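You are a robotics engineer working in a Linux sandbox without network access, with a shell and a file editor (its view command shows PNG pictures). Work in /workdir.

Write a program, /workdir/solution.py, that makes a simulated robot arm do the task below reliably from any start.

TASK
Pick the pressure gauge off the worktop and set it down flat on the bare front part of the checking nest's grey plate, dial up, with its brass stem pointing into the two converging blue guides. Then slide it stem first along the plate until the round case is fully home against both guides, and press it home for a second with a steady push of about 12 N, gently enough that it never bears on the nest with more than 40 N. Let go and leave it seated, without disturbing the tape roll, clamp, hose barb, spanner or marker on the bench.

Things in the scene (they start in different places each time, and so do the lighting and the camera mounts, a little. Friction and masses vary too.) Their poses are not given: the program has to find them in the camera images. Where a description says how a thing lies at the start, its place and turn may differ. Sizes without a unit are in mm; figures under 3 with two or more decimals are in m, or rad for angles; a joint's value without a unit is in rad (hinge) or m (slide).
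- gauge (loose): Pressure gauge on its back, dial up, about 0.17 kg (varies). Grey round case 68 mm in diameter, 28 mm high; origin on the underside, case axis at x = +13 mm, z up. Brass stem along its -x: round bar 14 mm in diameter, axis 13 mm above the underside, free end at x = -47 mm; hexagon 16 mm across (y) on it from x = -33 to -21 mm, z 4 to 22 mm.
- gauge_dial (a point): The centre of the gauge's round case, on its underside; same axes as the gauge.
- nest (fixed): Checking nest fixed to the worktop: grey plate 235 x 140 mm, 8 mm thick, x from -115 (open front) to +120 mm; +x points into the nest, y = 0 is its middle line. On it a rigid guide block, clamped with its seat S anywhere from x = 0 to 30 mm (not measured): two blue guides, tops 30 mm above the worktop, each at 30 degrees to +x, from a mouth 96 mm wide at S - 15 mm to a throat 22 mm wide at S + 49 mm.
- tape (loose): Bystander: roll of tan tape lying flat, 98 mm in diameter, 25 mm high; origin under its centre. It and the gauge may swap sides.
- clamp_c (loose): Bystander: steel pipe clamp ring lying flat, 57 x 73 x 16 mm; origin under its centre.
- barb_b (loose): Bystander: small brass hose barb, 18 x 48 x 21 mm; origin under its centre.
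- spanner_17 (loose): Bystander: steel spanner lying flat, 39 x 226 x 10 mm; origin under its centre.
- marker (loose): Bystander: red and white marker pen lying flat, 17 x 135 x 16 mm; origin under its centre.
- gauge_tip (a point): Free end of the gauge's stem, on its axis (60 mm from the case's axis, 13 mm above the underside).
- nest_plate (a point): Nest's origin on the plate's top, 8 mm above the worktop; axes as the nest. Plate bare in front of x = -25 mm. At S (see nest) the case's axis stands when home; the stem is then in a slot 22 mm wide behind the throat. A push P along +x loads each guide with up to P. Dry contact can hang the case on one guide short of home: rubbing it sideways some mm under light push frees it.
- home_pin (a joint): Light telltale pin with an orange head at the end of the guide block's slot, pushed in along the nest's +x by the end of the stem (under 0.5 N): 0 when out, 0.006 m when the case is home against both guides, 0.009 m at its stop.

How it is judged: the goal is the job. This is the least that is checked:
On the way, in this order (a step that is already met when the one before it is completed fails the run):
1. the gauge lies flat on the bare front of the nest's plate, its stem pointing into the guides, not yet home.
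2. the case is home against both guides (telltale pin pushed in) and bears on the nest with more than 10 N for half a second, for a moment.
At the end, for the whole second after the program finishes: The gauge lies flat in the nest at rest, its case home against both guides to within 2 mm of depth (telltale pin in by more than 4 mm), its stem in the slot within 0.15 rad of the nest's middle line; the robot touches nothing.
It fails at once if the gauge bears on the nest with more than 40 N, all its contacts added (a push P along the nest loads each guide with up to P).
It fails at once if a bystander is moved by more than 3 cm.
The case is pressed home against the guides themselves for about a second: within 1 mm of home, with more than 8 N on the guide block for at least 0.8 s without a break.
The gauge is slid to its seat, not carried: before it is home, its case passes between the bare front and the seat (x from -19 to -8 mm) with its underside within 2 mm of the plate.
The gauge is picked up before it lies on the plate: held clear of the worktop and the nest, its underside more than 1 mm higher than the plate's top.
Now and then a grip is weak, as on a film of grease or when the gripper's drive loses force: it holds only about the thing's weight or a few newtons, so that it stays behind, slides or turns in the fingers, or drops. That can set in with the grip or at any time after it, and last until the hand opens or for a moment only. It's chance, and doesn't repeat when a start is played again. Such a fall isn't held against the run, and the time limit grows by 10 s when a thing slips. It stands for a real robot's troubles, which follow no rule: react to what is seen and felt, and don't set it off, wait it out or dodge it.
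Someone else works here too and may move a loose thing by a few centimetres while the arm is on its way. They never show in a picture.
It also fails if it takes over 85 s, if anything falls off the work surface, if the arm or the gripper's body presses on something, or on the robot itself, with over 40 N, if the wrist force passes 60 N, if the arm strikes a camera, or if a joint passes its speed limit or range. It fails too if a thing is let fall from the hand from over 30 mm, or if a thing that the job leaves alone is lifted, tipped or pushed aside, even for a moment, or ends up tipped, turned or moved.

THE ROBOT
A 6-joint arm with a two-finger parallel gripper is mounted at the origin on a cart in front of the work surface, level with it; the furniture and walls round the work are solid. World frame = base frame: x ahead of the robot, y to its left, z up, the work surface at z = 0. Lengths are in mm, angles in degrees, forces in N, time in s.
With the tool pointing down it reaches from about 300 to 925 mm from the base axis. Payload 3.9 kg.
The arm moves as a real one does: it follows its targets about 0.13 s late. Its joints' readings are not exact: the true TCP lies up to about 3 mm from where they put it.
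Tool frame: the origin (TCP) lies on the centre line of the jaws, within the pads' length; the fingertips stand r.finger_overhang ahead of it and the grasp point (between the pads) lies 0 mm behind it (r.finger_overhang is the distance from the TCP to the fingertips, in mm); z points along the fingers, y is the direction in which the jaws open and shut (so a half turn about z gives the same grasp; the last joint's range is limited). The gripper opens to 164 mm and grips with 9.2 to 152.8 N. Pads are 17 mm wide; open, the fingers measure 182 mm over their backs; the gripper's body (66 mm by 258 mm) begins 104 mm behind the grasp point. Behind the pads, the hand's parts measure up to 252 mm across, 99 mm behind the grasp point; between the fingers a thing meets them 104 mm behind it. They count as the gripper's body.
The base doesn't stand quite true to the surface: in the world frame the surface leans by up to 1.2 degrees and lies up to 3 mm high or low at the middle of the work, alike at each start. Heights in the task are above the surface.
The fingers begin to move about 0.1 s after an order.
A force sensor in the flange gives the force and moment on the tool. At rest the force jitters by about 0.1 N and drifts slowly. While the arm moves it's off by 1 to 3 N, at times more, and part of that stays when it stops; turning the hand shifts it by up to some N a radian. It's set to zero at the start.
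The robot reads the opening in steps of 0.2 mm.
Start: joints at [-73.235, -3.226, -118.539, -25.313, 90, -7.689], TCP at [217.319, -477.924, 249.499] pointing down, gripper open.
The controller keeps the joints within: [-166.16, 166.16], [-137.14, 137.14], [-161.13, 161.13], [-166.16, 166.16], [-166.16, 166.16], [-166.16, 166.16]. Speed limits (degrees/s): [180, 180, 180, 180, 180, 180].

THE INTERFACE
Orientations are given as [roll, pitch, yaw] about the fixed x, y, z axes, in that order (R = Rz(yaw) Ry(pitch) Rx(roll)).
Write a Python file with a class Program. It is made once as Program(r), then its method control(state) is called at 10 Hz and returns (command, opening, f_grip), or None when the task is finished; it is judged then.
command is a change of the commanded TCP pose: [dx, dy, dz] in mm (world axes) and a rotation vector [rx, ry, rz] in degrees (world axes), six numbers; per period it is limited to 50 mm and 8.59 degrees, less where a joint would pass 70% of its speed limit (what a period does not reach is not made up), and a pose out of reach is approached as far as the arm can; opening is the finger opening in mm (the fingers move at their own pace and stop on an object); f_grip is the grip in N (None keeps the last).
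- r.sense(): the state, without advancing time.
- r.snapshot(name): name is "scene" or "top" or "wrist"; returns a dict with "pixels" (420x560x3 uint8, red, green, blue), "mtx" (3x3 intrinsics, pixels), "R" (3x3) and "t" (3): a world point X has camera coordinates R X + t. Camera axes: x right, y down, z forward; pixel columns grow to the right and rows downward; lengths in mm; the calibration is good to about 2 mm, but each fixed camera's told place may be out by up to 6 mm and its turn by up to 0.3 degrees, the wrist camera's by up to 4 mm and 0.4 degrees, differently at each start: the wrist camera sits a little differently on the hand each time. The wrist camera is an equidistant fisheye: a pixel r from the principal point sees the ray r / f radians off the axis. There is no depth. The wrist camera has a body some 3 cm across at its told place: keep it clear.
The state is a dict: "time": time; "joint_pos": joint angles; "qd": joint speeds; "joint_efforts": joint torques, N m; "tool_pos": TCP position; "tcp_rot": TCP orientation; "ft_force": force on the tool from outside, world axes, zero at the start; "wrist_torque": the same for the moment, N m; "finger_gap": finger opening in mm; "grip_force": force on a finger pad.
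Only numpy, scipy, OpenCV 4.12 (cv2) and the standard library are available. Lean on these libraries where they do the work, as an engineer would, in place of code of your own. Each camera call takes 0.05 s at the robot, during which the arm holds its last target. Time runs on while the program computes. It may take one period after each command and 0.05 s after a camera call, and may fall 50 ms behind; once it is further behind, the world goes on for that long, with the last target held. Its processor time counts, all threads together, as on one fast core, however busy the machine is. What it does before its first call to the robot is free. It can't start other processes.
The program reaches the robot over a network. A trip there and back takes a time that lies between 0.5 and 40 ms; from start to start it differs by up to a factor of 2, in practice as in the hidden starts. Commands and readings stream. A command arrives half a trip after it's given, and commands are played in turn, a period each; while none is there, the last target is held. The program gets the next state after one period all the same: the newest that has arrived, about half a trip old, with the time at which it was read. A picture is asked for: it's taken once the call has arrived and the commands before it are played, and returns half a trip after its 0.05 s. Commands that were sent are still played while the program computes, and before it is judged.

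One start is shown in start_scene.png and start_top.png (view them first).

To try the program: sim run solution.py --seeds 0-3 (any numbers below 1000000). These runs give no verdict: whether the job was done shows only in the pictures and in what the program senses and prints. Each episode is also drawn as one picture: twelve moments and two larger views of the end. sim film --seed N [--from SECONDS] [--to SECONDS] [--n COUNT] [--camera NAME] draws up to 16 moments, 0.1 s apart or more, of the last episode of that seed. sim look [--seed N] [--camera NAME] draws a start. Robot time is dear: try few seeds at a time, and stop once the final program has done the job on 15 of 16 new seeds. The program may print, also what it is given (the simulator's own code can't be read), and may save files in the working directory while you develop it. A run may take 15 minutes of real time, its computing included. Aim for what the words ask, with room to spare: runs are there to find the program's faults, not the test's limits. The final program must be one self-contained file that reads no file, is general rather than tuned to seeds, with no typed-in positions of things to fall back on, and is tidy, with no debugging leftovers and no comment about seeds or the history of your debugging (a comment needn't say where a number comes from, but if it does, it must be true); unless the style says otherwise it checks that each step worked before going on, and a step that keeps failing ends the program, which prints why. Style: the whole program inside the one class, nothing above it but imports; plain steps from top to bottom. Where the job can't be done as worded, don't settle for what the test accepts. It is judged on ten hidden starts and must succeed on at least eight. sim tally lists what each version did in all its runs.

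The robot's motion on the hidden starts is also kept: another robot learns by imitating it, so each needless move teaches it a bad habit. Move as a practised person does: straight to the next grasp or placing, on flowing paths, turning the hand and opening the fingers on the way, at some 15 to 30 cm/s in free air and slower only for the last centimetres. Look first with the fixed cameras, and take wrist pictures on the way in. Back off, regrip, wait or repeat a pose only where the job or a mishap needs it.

View /workdir/start_scene.png

View /workdir/start_top.png

```bash
cd /workdir; ls -la; sim --help; sim run --help; sim look --help; sim film --help; nproc; python3 -c "import cv2,scipy,numpy;print(cv2.__version__,scipy.__version__,numpy.__version__)"
```

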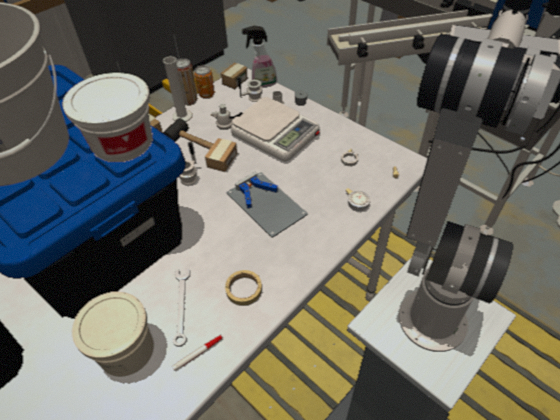

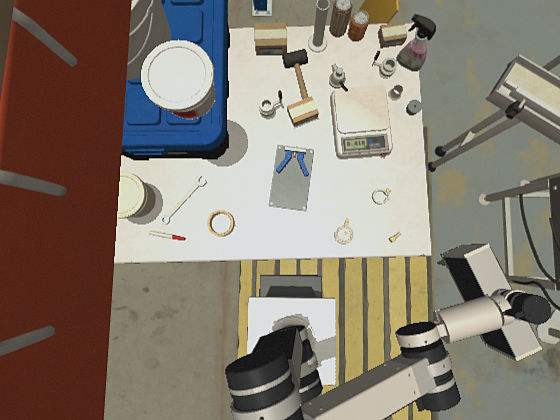

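```text
total 764
drwxr-xr-x  3 agent agent   4096 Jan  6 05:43 .
drwxr-xr-x 23 root  root    4096 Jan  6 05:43 ..
drwxr-xr-x  2 agent agent   4096 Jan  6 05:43 pics
-rw-r--r--  1 agent agent 403383 Jan  1  1970 start_scene.png
-rw-r--r--  1 agent agent 362692 Jan  1  1970 start_top.png
usage: sim [-h] {run,look,film,tally} ...

positional arguments:
  {run,look,film,tally}

options:
  -h, --help            show this help message and exit
usage: sim run [-h] [--seeds SEEDS] [--film] program

positional arguments:
  program

options:
  -h, --help     show this help message and exit
  --seeds SEEDS
  --film
usage: sim look [-h] [--seed SEED] [--camera CAMERA]

options:
  -h, --help       show this help message and exit
  --seed SEED
  --camera CAMERA
usage: sim film [-h] [--seed SEED] [--from START] [--to STOP] [--n N]
                [--camera CAMERA]

options:
  -h, --help       show this help message and exit
  --seed SEED
  --from START
  --to STOP
  --n N
  --camera CAMERA
4
4.12.0 1.16.1 2.3.5
```

```bash
cd /workdir; mkdir -p d; cat > probe.py <<'E'
import numpy as np, pickle, time, os
class Program:
    def __init__(s,r):
        s.r=r
    def control(s,st):
        r=s.r
        d={n:r.snapshot(n) for n in ('scene','top','wrist')}
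        d['st']=st
        print(st, r.finger_overhang,[a for a in dir(r) if a[0]!='_'])
        for n in ('scene','top','wrist'):
            c=d[n];print(n,np.round(c['mtx'],1).tolist(),np.round(-np.array(c['R']).T@c['t'],1),np.round(c['R'],3).tolist(),list(c))
        pickle.dump(d,open('d/p_%d.pkl'%int(abs(d['top']['t'][0])*1000),'wb'))
        print(int(abs(d['top']['t'][0])*1000))
        return None
E
time sim run probe.py --seeds 0-7; ls d pics
```

```text
seed 0: ran (1.57 s)
  peaks (forces smoothed over 0.04 s; joint_speed as a share of its limit): {'wrist_N': 0.04, 'joint_speed': 0.0}
  printed:
    {'time': 0.0, 'joint_pos': array([ -73.23739434,   -3.22295204, -118.57272801,  -25.28858511,
             90.0000163 ,   -7.69333376]), 'qd': array([ 0.04820506, -0.05560386, -0.08108104, -0.02136465, -0.0715133 ,
           -0.01380919]), 'joint_efforts': array([ 4.65352848e-01, -3.17777609e+01,  2.93577839e+01, -7.80442072e+00,
            1.56124049e-02,  2.10029194e-02]), 'tool_pos': array([ 217.19024205, -477.55888714,  249.05994902]), 'tcp_rot': array([-1.79991792e+02,  6.06378792e-02, -6.55440563e+01]), 'ft_force': array([0., 0., 0.]), 'wrist_torque': array([-5.33934054e-05, -7.51262272e-04,  4.54446361e-04]), 'grip_force': 0.0, 'finger_gap': 164.052} 11.0 ['PlanningError', 'finger_overhang', 'sense', 'snapshot']
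    scene [[468.5, 0.0, 289.0], [0.0, 468.5, 211.5], [0.0, 0.0, 1.0]] [-135.1  648.3 1079.5] [[-0.725, -0.689, -0.002], [-0.525, 0.555, -0.645], [0.445, -0.467, -0.764]] ['pixels', 'mtx', 'R', 't']
    top [[363.8, 0.0, 283.6], [0.0, 363.8, 205.1], [0.0, 0.0, 1.0]] [ 356.7   62.4 1346.9] [[0.003, -1.0, 0.016], [-0.993, -0.005, -0.114], [0.114, -0.016, -0.993]] ['pixels', 'mtx', 'R', 't']
    wrist [[325.2, 0.0, 281.6], [0.0, 325.2, 212.0], [0.0, 0.0, 1.0]] [ 255.3 -551.5  471.7] [[-0.91, -0.414, -0.0], [-0.403, 0.885, 0.235], [-0.097, 0.214, -0.972]] ['pixels', 'mtx', 'R', 't']
    39658
seed 1: ran (1.52 s)
  peaks (forces smoothed over 0.04 s; joint_speed as a share of its limit): {'wrist_N': 0.04, 'joint_speed': 0.0}
  printed:
    {'time': 0.0, 'joint_pos': array([ -73.23540883,   -3.22113242, -118.57549698,  -25.29056147,
             90.00057718,   -7.68808197]), 'qd': array([-0.01672936, -0.00982962, -0.06723164,  0.01380785,  0.10917892,
            0.06812313]), 'joint_efforts': array([  0.47675378, -31.84670227,  29.38380475,  -7.79661303,
             0.07370899,   0.04893207]), 'tool_pos': array([ 217.20602768, -477.53883836,  249.02483238]), 'tcp_rot': array([-1.79990892e+02,  6.31523519e-02, -6.55473222e+01]), 'ft_force': array([0., 0., 0.]), 'wrist_torque': array([0.00870756, 0.0058047 , 0.0032811 ]), 'grip_force': 0.0, 'finger_gap': 164.052} 11.0 ['PlanningError', 'finger_overhang', 'sense', 'snapshot']
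    scene [[468.5, 0.0, 289.0], [0.0, 468.5, 211.5], [0.0, 0.0, 1.0]] [-119.   666.8 1081.8] [[-0.69, -0.724, 0.011], [-0.557, 0.52, -0.648], [0.463, -0.453, -0.762]] ['pixels', 'mtx', 'R', 't']
    top [[363.8, 0.0, 283.6], [0.0, 363.8, 205.1], [0.0, 0.0, 1.0]] [ 356.4   51.7 1342.5] [[-0.019, -1.0, 0.019], [-0.996, 0.017, -0.09], [0.09, -0.021, -0.996]] ['pixels', 'mtx', 'R', 't']
    wrist [[325.2, 0.0, 281.6], [0.0, 325.2, 212.0], [0.0, 0.0, 1.0]] [ 255.3 -551.5  471.7] [[-0.91, -0.414, -0.0], [-0.403, 0.885, 0.235], [-0.097, 0.214, -0.972]] ['pixels', 'mtx', 'R', 't']
    32768
seed 2: ran (1.53 s)
  peaks (forces smoothed over 0.04 s; joint_speed as a share of its limit): {'wrist_N': 0.04, 'joint_speed': 0.0}
  printed:
    {'time': 0.0, 'joint_pos': array([ -73.23273634,   -3.22106446, -118.57421998,  -25.28877026,
             89.99841699,   -7.68648906]), 'qd': array([-0.02843909, -0.06845637,  0.07266617,  0.05159542,  0.06367981,
           -0.08285472]), 'joint_efforts': array([ 4.65541716e-01, -3.18930454e+01,  2.93557293e+01, -7.80546880e+00,
            2.03829141e-02, -3.78978888e-02]), 'tool_pos': array([ 217.21788604, -477.53259799,  249.02938256]), 'tcp_rot': array([-1.79992957e+02,  6.40184708e-02, -6.55462425e+01]), 'ft_force': array([0., 0., 0.]), 'wrist_torque': array([-0.00013367,  0.00126502,  0.00095394]), 'grip_force': 0.0, 'finger_gap': 164.052} 11.0 ['PlanningError', 'finger_overhang', 'sense', 'snapshot']
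    scene [[468.5, 0.0, 289.0], [0.0, 468.5, 211.5], [0.0, 0.0, 1.0]] [-139.7  648.2 1088.1] [[-0.697, -0.717, 0.016], [-0.555, 0.525, -0.645], [0.454, -0.458, -0.764]] ['pixels', 'mtx', 'R', 't']
    top [[363.8, 0.0, 283.6], [0.0, 363.8, 205.1], [0.0, 0.0, 1.0]] [ 342.9   44.6 1371.6] [[-0.029, -1.0, 0.008], [-0.993, 0.028, -0.111], [0.111, -0.011, -0.994]] ['pixels', 'mtx', 'R', 't']
    wrist [[325.2, 0.0, 281.6], [0.0, 325.2, 212.0], [0.0, 0.0, 1.0]] [ 255.3 -551.5  471.7] [[-0.91, -0.414, -0.0], [-0.403, 0.885, 0.235], [-0.097, 0.214, -0.972]] ['pixels', 'mtx', 'R', 't']
    43368
seed 3: ran (1.55 s)
  peaks (forces smoothed over 0.04 s; joint_speed as a share of its limit): {'wrist_N': 0.04, 'joint_speed': 0.0}
  printed:
    {'time': 0.0, 'joint_pos': array([ -73.23466205,   -3.22142171, -118.57620309,  -25.2889959 ,
             90.00324947,   -7.68912816]), 'qd': array([-0.04390307,  0.02053412,  0.0232296 ,  0.07028728, -0.01176744,
           -0.06080358]), 'joint_efforts': array([ 4.21538777e-01, -3.19709065e+01,  2.93438850e+01, -7.74648561e+00,
            4.51921629e-02, -7.56629441e-03]), 'tool_pos': array([ 217.22151996, -477.51918799,  249.01468314]), 'tcp_rot': array([-1.79987978e+02,  6.47592014e-02, -6.55455290e+01]), 'ft_force': array([0., 0., 0.]), 'wrist_torque': array([-0.00685498,  0.00107368,  0.00522572]), 'grip_force': 0.0, 'finger_gap': 164.052} 11.0 ['PlanningError', 'finger_overhang', 'sense', 'snapshot']
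    scene [[468.5, 0.0, 289.0], [0.0, 468.5, 211.5], [0.0, 0.0, 1.0]] [-130.2  659.9 1092.2] [[-0.679, -0.733, 0.031], [-0.574, 0.504, -0.645], [0.457, -0.456, -0.764]] ['pixels', 'mtx', 'R', 't']
    top [[363.8, 0.0, 283.6], [0.0, 363.8, 205.1], [0.0, 0.0, 1.0]] [ 358.1   44.1 1366.4] [[-0.012, -1.0, 0.01], [-0.995, 0.011, -0.097], [0.097, -0.012, -0.995]] ['pixels', 'mtx', 'R', 't']
    wrist [[325.2, 0.0, 281.6], [0.0, 325.2, 212.0], [0.0, 0.0, 1.0]] [ 255.3 -551.5  471.7] [[-0.91, -0.414, -0.0], [-0.403, 0.885, 0.235], [-0.097, 0.214, -0.972]] ['pixels', 'mtx', 'R', 't']
    34261
seed 4: ran (1.54 s)
  peaks (forces smoothed over 0.04 s; joint_speed as a share of its limit): {'wrist_N': 0.04, 'joint_speed': 0.0}
  printed:
    {'time': 0.0, 'joint_pos': array([ -73.23494092,   -3.22104883, -118.57478065,  -25.28740384,
             90.00099136,   -7.68926351]), 'qd': array([-0.00901334, -0.00414683, -0.01375535, -0.02419831, -0.0365571 ,
            0.00852716]), 'joint_efforts': array([ 4.56372950e-01, -3.19338374e+01,  2.93436495e+01, -7.78461983e+00,
           -2.66349424e-02, -2.87966772e-02]), 'tool_pos': array([ 217.20888326, -477.52622277,  249.0186188 ]), 'tcp_rot': array([-1.79990143e+02,  6.55989330e-02, -6.55456723e+01]), 'ft_force': array([0., 0., 0.]), 'wrist_torque': array([ 0.00121602, -0.00227436,  0.01064289]), 'grip_force': 0.0, 'finger_gap': 164.052} 11.0 ['PlanningError', 'finger_overhang', 'sense', 'snapshot']
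    scene [[468.5, 0.0, 289.0], [0.0, 468.5, 211.5], [0.0, 0.0, 1.0]] [-123.6  670.9 1103.4] [[-0.7, -0.714, 0.022], [-0.556, 0.526, -0.644], [0.448, -0.462, -0.765]] ['pixels', 'mtx', 'R', 't']
    top [[363.8, 0.0, 283.6], [0.0, 363.8, 205.1], [0.0, 0.0, 1.0]] [ 358.6   49.8 1339.2] [[-0.033, -0.999, 0.019], [-0.993, 0.03, -0.117], [0.116, -0.023, -0.993]] ['pixels', 'mtx', 'R', 't']
    wrist [[325.2, 0.0, 281.6], [0.0, 325.2, 212.0], [0.0, 0.0, 1.0]] [ 255.3 -551.5  471.7] [[-0.91, -0.414, -0.0], [-0.403, 0.885, 0.235], [-0.097, 0.214, -0.972]] ['pixels', 'mtx', 'R', 't']
    35638
seed 5: ran (1.53 s)
  peaks (forces smoothed over 0.04 s; joint_speed as a share of its limit): {'wrist_N': 0.04, 'joint_speed': 0.0}
  printed:
    {'time': 0.0, 'joint_pos': array([ -73.23451247,   -3.22315415, -118.57529693,  -25.29202377,
             90.00136854,   -7.69175833]), 'qd': array([ 0.02676485,  0.07271808, -0.03282566, -0.06609355,  0.0357228 ,
           -0.01528559]), 'joint_efforts': array([ 4.61573306e-01, -3.20301951e+01,  2.92909904e+01, -7.76038788e+00,
           -4.07456148e-02,  2.44497764e-02]), 'tool_pos': array([ 217.2202579 , -477.54378608,  249.05075011]), 'tcp_rot': array([-1.79990597e+02,  5.93949115e-02, -6.55427500e+01]), 'ft_force': array([0., 0., 0.]), 'wrist_torque': array([-0.01024262, -0.00360244, -0.00087384]), 'grip_force': 0.0, 'finger_gap': 164.052} 11.0 ['PlanningError', 'finger_overhang', 'sense', 'snapshot']
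    scene [[468.5, 0.0, 289.0], [0.0, 468.5, 211.5], [0.0, 0.0, 1.0]] [-128.2  676.  1080.3] [[-0.695, -0.719, 0.008], [-0.541, 0.515, -0.665], [0.474, -0.467, -0.747]] ['pixels', 'mtx', 'R', 't']
    top [[363.8, 0.0, 283.6], [0.0, 363.8, 205.1], [0.0, 0.0, 1.0]] [ 333.2   50.5 1369.4] [[-0.02, -1.0, 0.016], [-0.992, 0.018, -0.122], [0.122, -0.018, -0.992]] ['pixels', 'mtx', 'R', 't']
    wrist [[325.2, 0.0, 281.6], [0.0, 325.2, 212.0], [0.0, 0.0, 1.0]] [ 255.3 -551.5  471.7] [[-0.91, -0.414, -0.0], [-0.403, 0.885, 0.235], [-0.097, 0.214, -0.972]] ['pixels', 'mtx', 'R', 't']
    35168
seed 6: ran (1.56 s)
  peaks (forces smoothed over 0.04 s; joint_speed as a share of its limit): {'wrist_N': 0.04, 'joint_speed': 0.0}
  printed:
    {'time': 0.0, 'joint_pos': array([ -73.23757271,   -3.22348027, -118.57536864,  -25.2898477 ,
             89.99775715,   -7.68683176]), 'qd': array([-0.04951296,  0.05457581,  0.01987107, -0.0316125 , -0.0233    ,
            0.01553252]), 'joint_efforts': array([ 4.40024629e-01, -3.19393864e+01,  2.93522508e+01, -7.73535109e+00,
            7.06984586e-02,  2.34822874e-02]), 'tool_pos': array([ 217.17364306, -477.54962431,  249.04458468]), 'tcp_rot': array([-1.79993924e+02,  6.17831726e-02, -6.55507365e+01]), 'ft_force': array([0., 0., 0.]), 'wrist_torque': array([ 0.00126688, -0.00685453,  0.00472645]), 'grip_force': 0.0, 'finger_gap': 164.052} 11.0 ['PlanningError', 'finger_overhang', 'sense', 'snapshot']
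    scene [[468.5, 0.0, 289.0], [0.0, 468.5, 211.5], [0.0, 0.0, 1.0]] [-117.2  676.6 1104.3] [[-0.715, -0.699, 0.0], [-0.531, 0.543, -0.65], [0.455, -0.465, -0.76]] ['pixels', 'mtx', 'R', 't']
    top [[363.8, 0.0, 283.6], [0.0, 363.8, 205.1], [0.0, 0.0, 1.0]] [ 341.    31.7 1370.5] [[0.024, -1.0, 0.012], [-0.994, -0.025, -0.107], [0.108, -0.009, -0.994]] ['pixels', 'mtx', 'R', 't']
    wrist [[325.2, 0.0, 281.6], [0.0, 325.2, 212.0], [0.0, 0.0, 1.0]] [ 255.3 -551.5  471.7] [[-0.91, -0.414, -0.0], [-0.403, 0.885, 0.235], [-0.097, 0.214, -0.972]] ['pixels', 'mtx', 'R', 't']
    7038
seed 7: ran (1.54 s)
  peaks (forces smoothed over 0.04 s; joint_speed as a share of its limit): {'wrist_N': 0.04, 'joint_speed': 0.0}
  printed:
    {'time': 0.0, 'joint_pos': array([ -73.23684515,   -3.22098111, -118.57579169,  -25.29278626,
             90.00100736,   -7.69111535]), 'qd': array([-0.03619497, -0.02283534,  0.01791479,  0.02617241,  0.08464403,
           -0.06808732]), 'joint_efforts': array([ 4.55007800e-01, -3.18801110e+01,  2.93096376e+01, -7.68521226e+00,
           -1.99016096e-02, -7.31413233e-02]), 'tool_pos': array([ 217.19878914, -477.55233416,  249.02929586]), 'tcp_rot': array([-1.79990701e+02,  6.13315368e-02, -6.55457254e+01]), 'ft_force': array([0., 0., 0.]), 'wrist_torque': array([ 0.00807754, -0.00281549, -0.00745803]), 'grip_force': 0.0, 'finger_gap': 164.052} 11.0 ['PlanningError', 'finger_overhang', 'sense', 'snapshot']
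    scene [[468.5, 0.0, 289.0], [0.0, 468.5, 211.5], [0.0, 0.0, 1.0]] [-149.1  655.  1076.5] [[-0.697, -0.717, 0.007], [-0.537, 0.515, -0.668], [0.475, -0.469, -0.744]] ['pixels', 'mtx', 'R', 't']
    top [[363.8, 0.0, 283.6], [0.0, 363.8, 205.1], [0.0, 0.0, 1.0]] [ 357.7   60.6 1339.1] [[-0.015, -0.999, 0.04], [-0.995, 0.011, -0.097], [0.097, -0.041, -0.994]] ['pixels', 'mtx', 'R', 't']
    wrist [[325.2, 0.0, 281.6], [0.0, 325.2, 212.0], [0.0, 0.0, 1.0]] [ 255.3 -551.5  471.7] [[-0.91, -0.414, -0.0], [-0.403, 0.885, 0.235], [-0.097, 0.214, -0.972]] ['pixels', 'mtx', 'R', 't']
    12336
8 run
d:
p_12336.pkl
p_32768.pkl
p_34261.pkl
p_35168.pkl
p_35638.pkl
p_39658.pkl
p_43368.pkl
p_7038.pkl

pics:

real	0m24.303s
user	0m0.039s
sys	0m0.010s
```

```bash
cd /workdir; i=0; for n in 39658 32768 43368 34261 35638 35168 7038 12336; do mv d/p_$n.pkl d/s$i.pkl; i=$((i+1)); done
cat > v.py <<'E'
import pickle,cv2,numpy as np
T=[];S=[]
for i in range(8):
    d=pickle.load(open(f'd/s{i}.pkl','rb'))
    T.append(cv2.resize(d['top']['pixels'][80:280,110:450],None,fx=2.5,fy=2.5,interpolation=cv2.INTER_CUBIC))
    S.append(cv2.resize(d['scene']['pixels'][130:380,110:450],None,fx=2.5,fy=2.5,interpolation=cv2.INTER_CUBIC))
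for n,A in(('t',T),('s',S)):
    cv2.imwrite(f'{n}.png',np.vstack([np.hstack(A[i:i+2]) for i in range(0,8,2)])[...,::-1])
cv2.imwrite('w.png',d['wrist']['pixels'][...,::-1])
E
python3 v.py; ls . pics
```

View /workdir/t.png

View /workdir/s.png

View /workdir/w.png

```text
.:
d
pics
probe.py
s.png
start_scene.png
start_top.png
t.png
v.py
w.png

pics:
```

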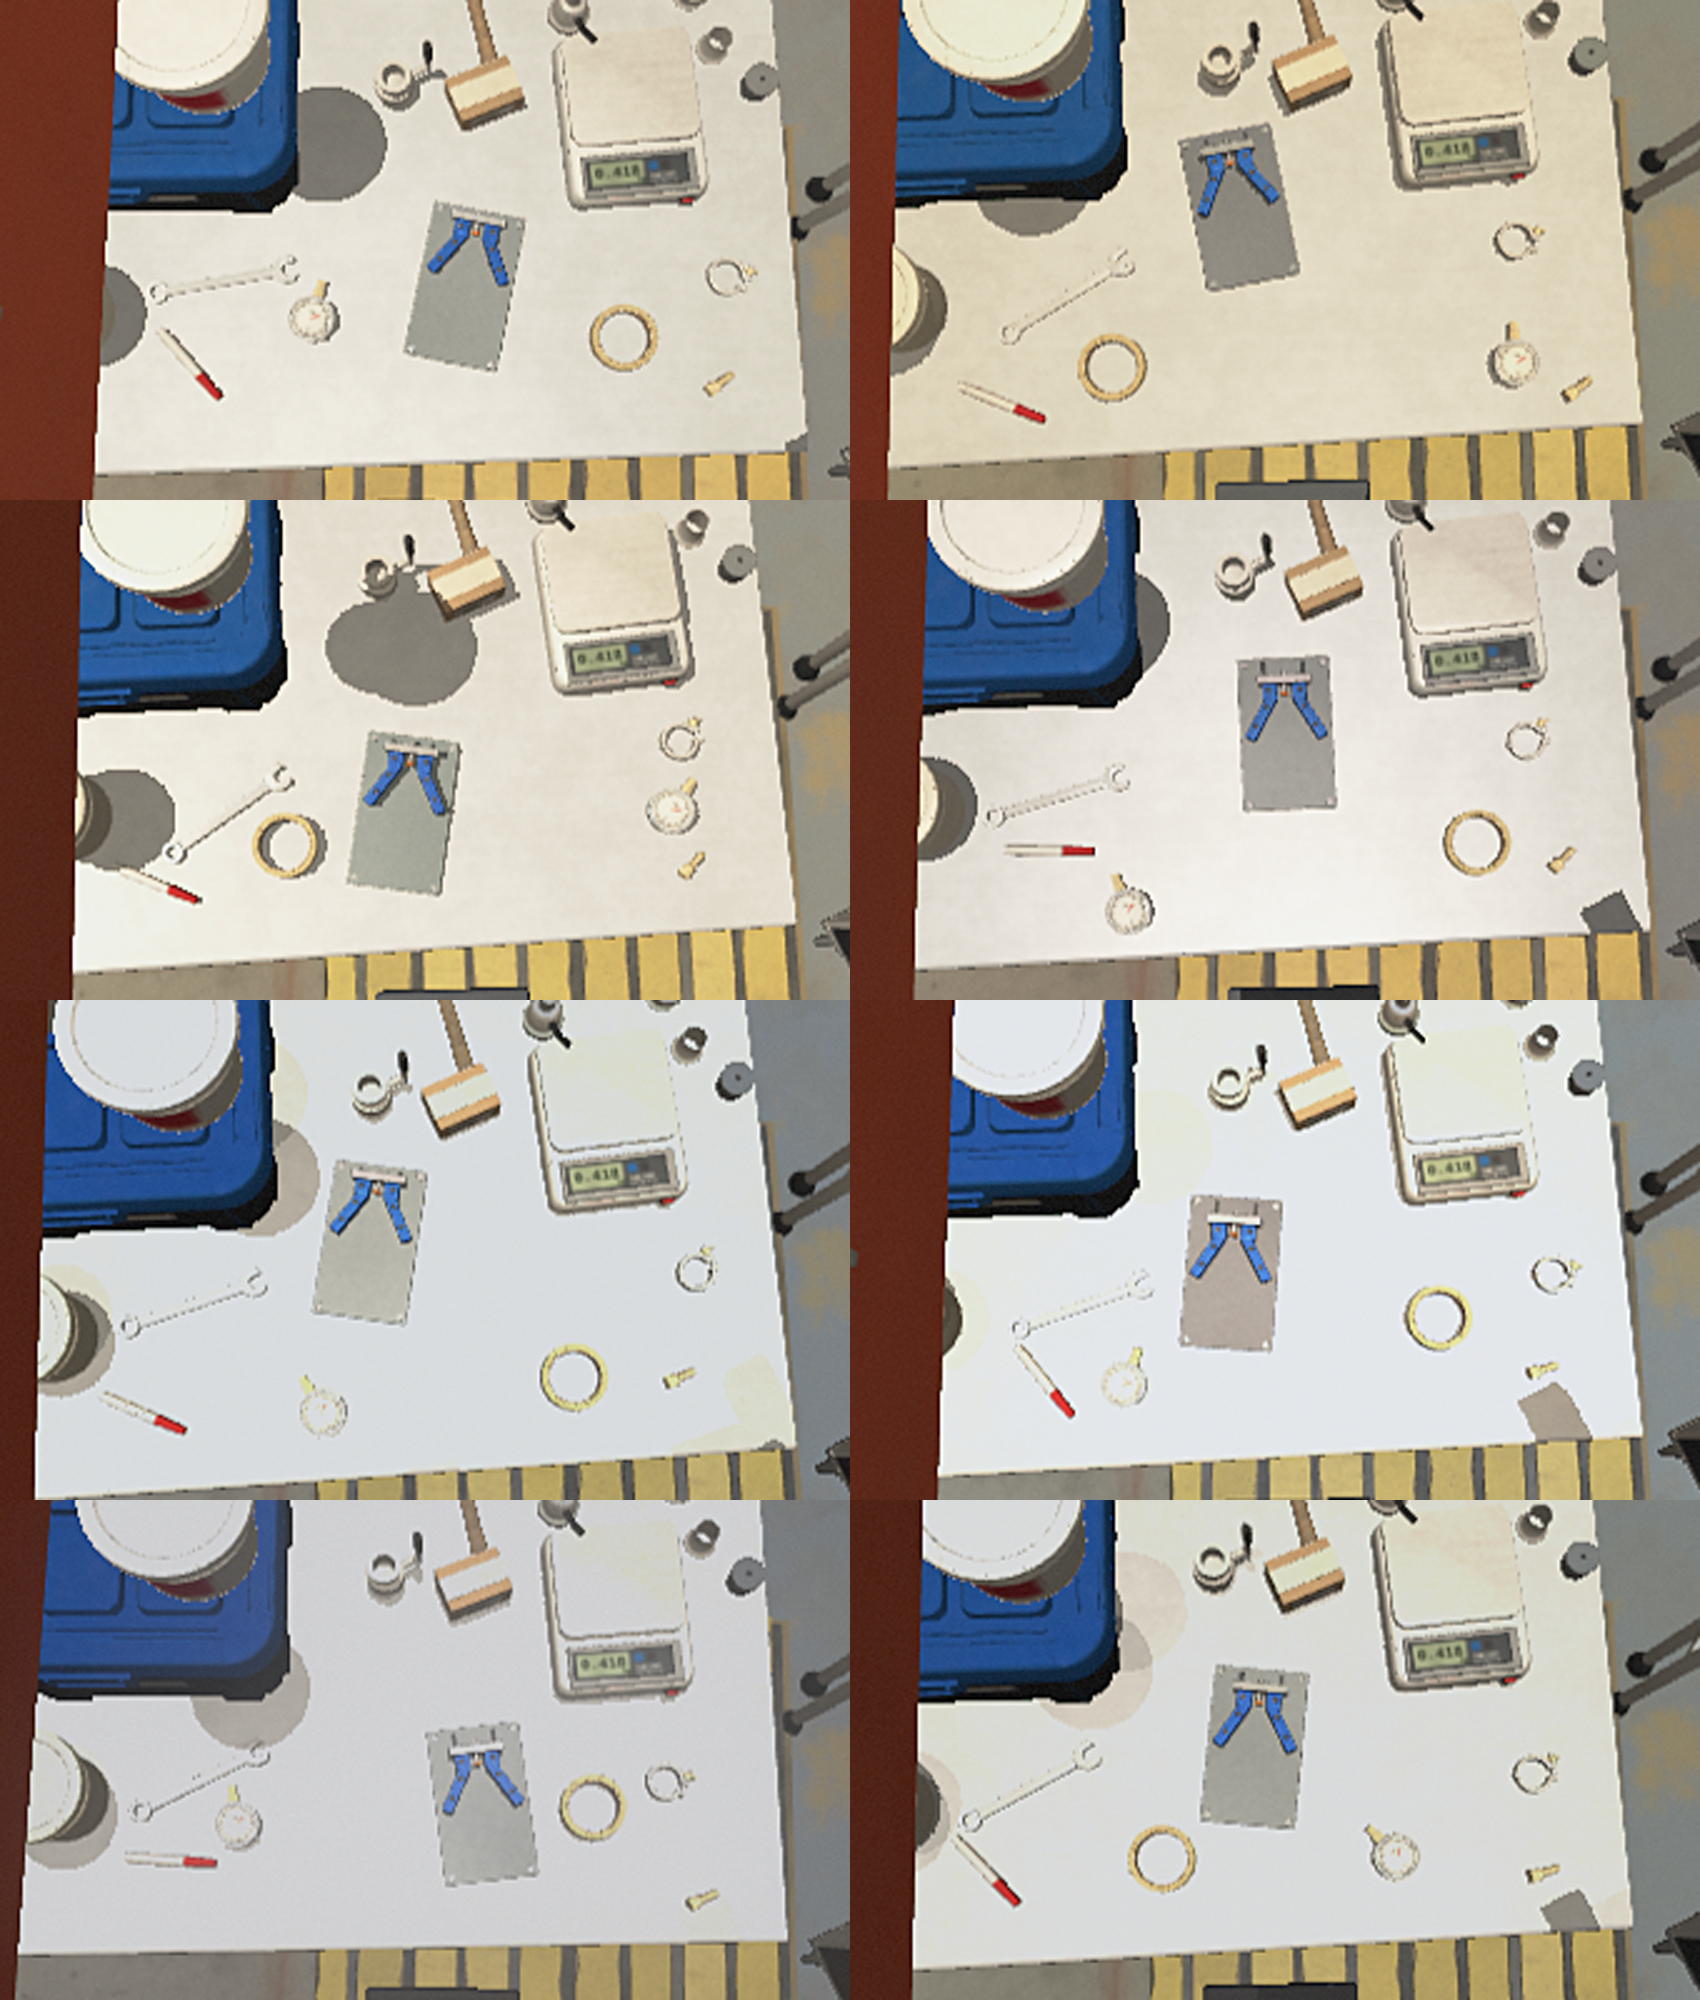

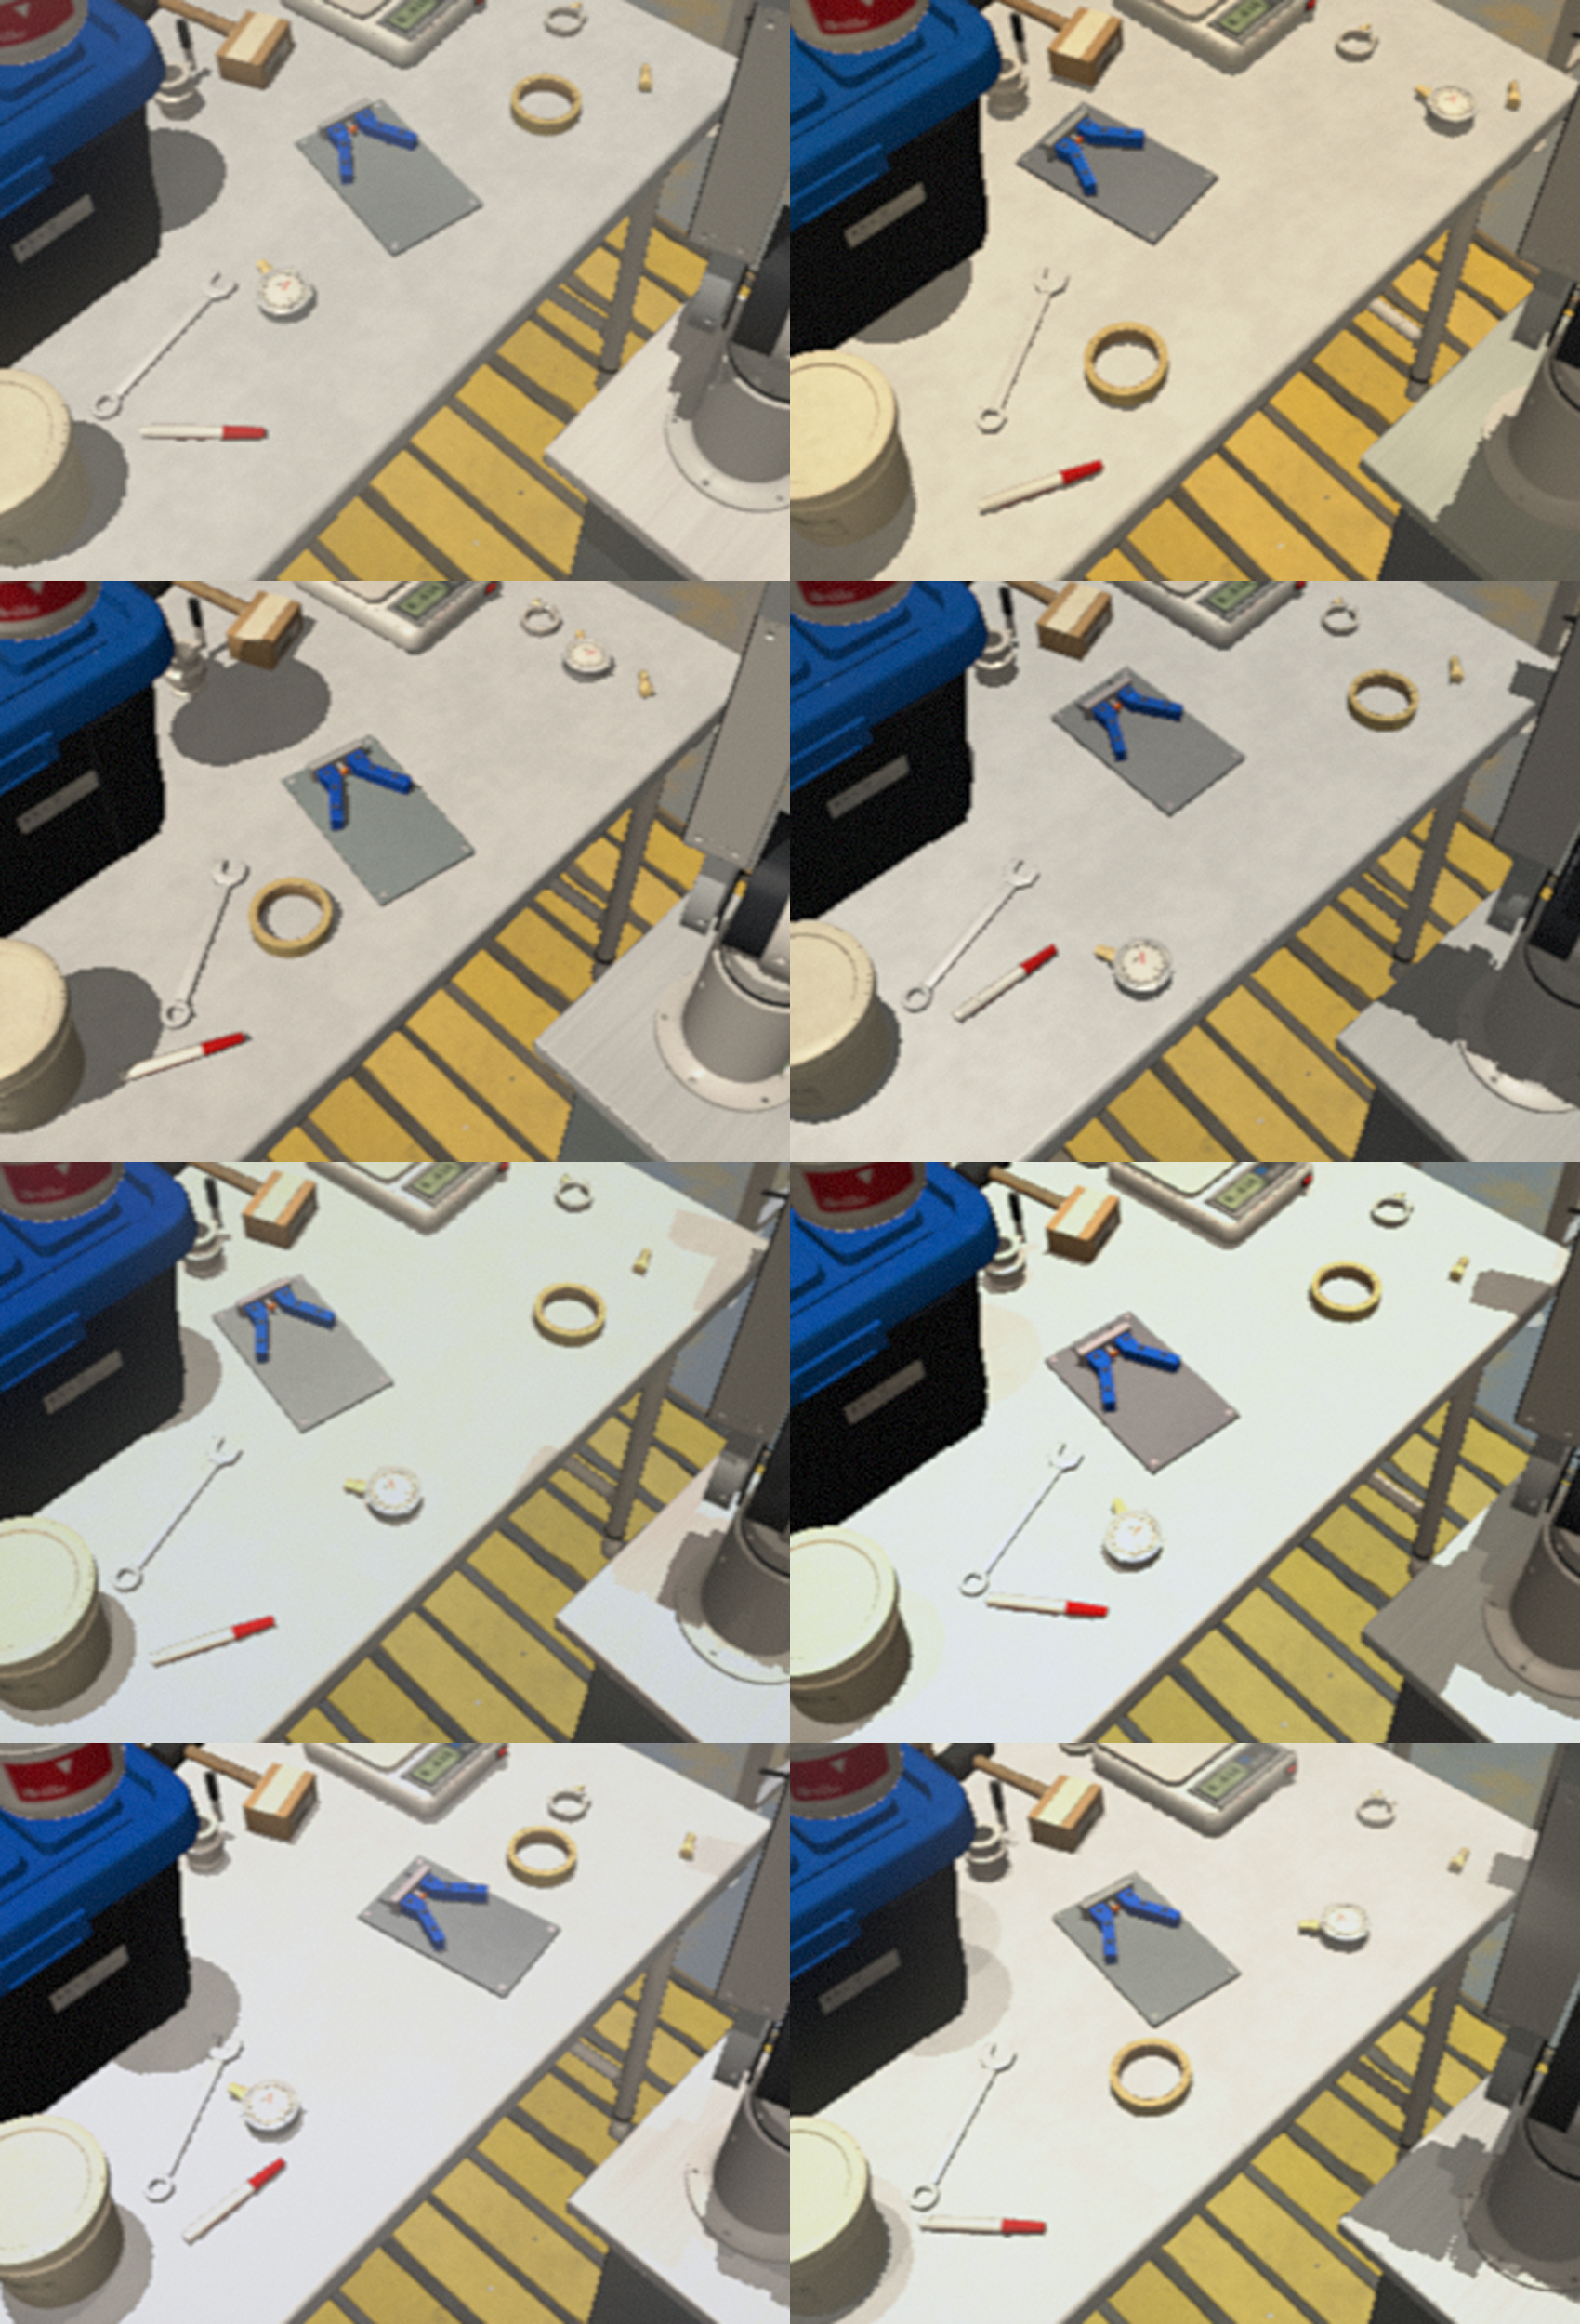

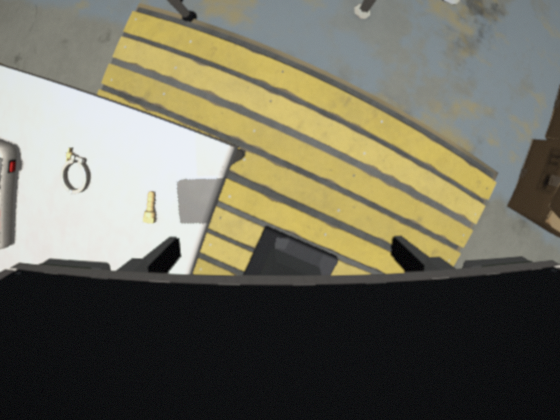

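```bash
cd /workdir; cat > v2.py <<'E'
import pickle,cv2,numpy as np
def rect(c,z,res=2.):
    x,y=np.meshgrid(np.arange(250,850,res),np.arange(550,-550,-res))
    P=np.dstack([x,y,np.full_like(x,z)])@c['R'].T+c['t']
    uv=(P/P[...,2:])@c['mtx'].T
    return cv2.remap(c['pixels'],uv[...,:2].astype('f'),None,cv2.INTER_CUBIC)
rows=[]
for n in('top','scene'):
  for i in (1,4):
    d=pickle.load(open(f'd/s{i}.pkl','rb'))
    im=np.rot90(rect(d[n],25)).copy()
    lab=cv2.cvtColor(im,cv2.COLOR_RGB2LAB)
    df=lab.astype('f')-cv2.medianBlur(lab,51)
    rows.append(np.hstack([im[...,::-1]]+[cv2.cvtColor(np.clip(128+df[...,k]*g,0,255).astype('uint8'),8) for k,g in((1,10),(2,4))]))
cv2.imwrite('t.png',np.vstack(rows))
E
python3 v2.py
```

View /workdir/t.png

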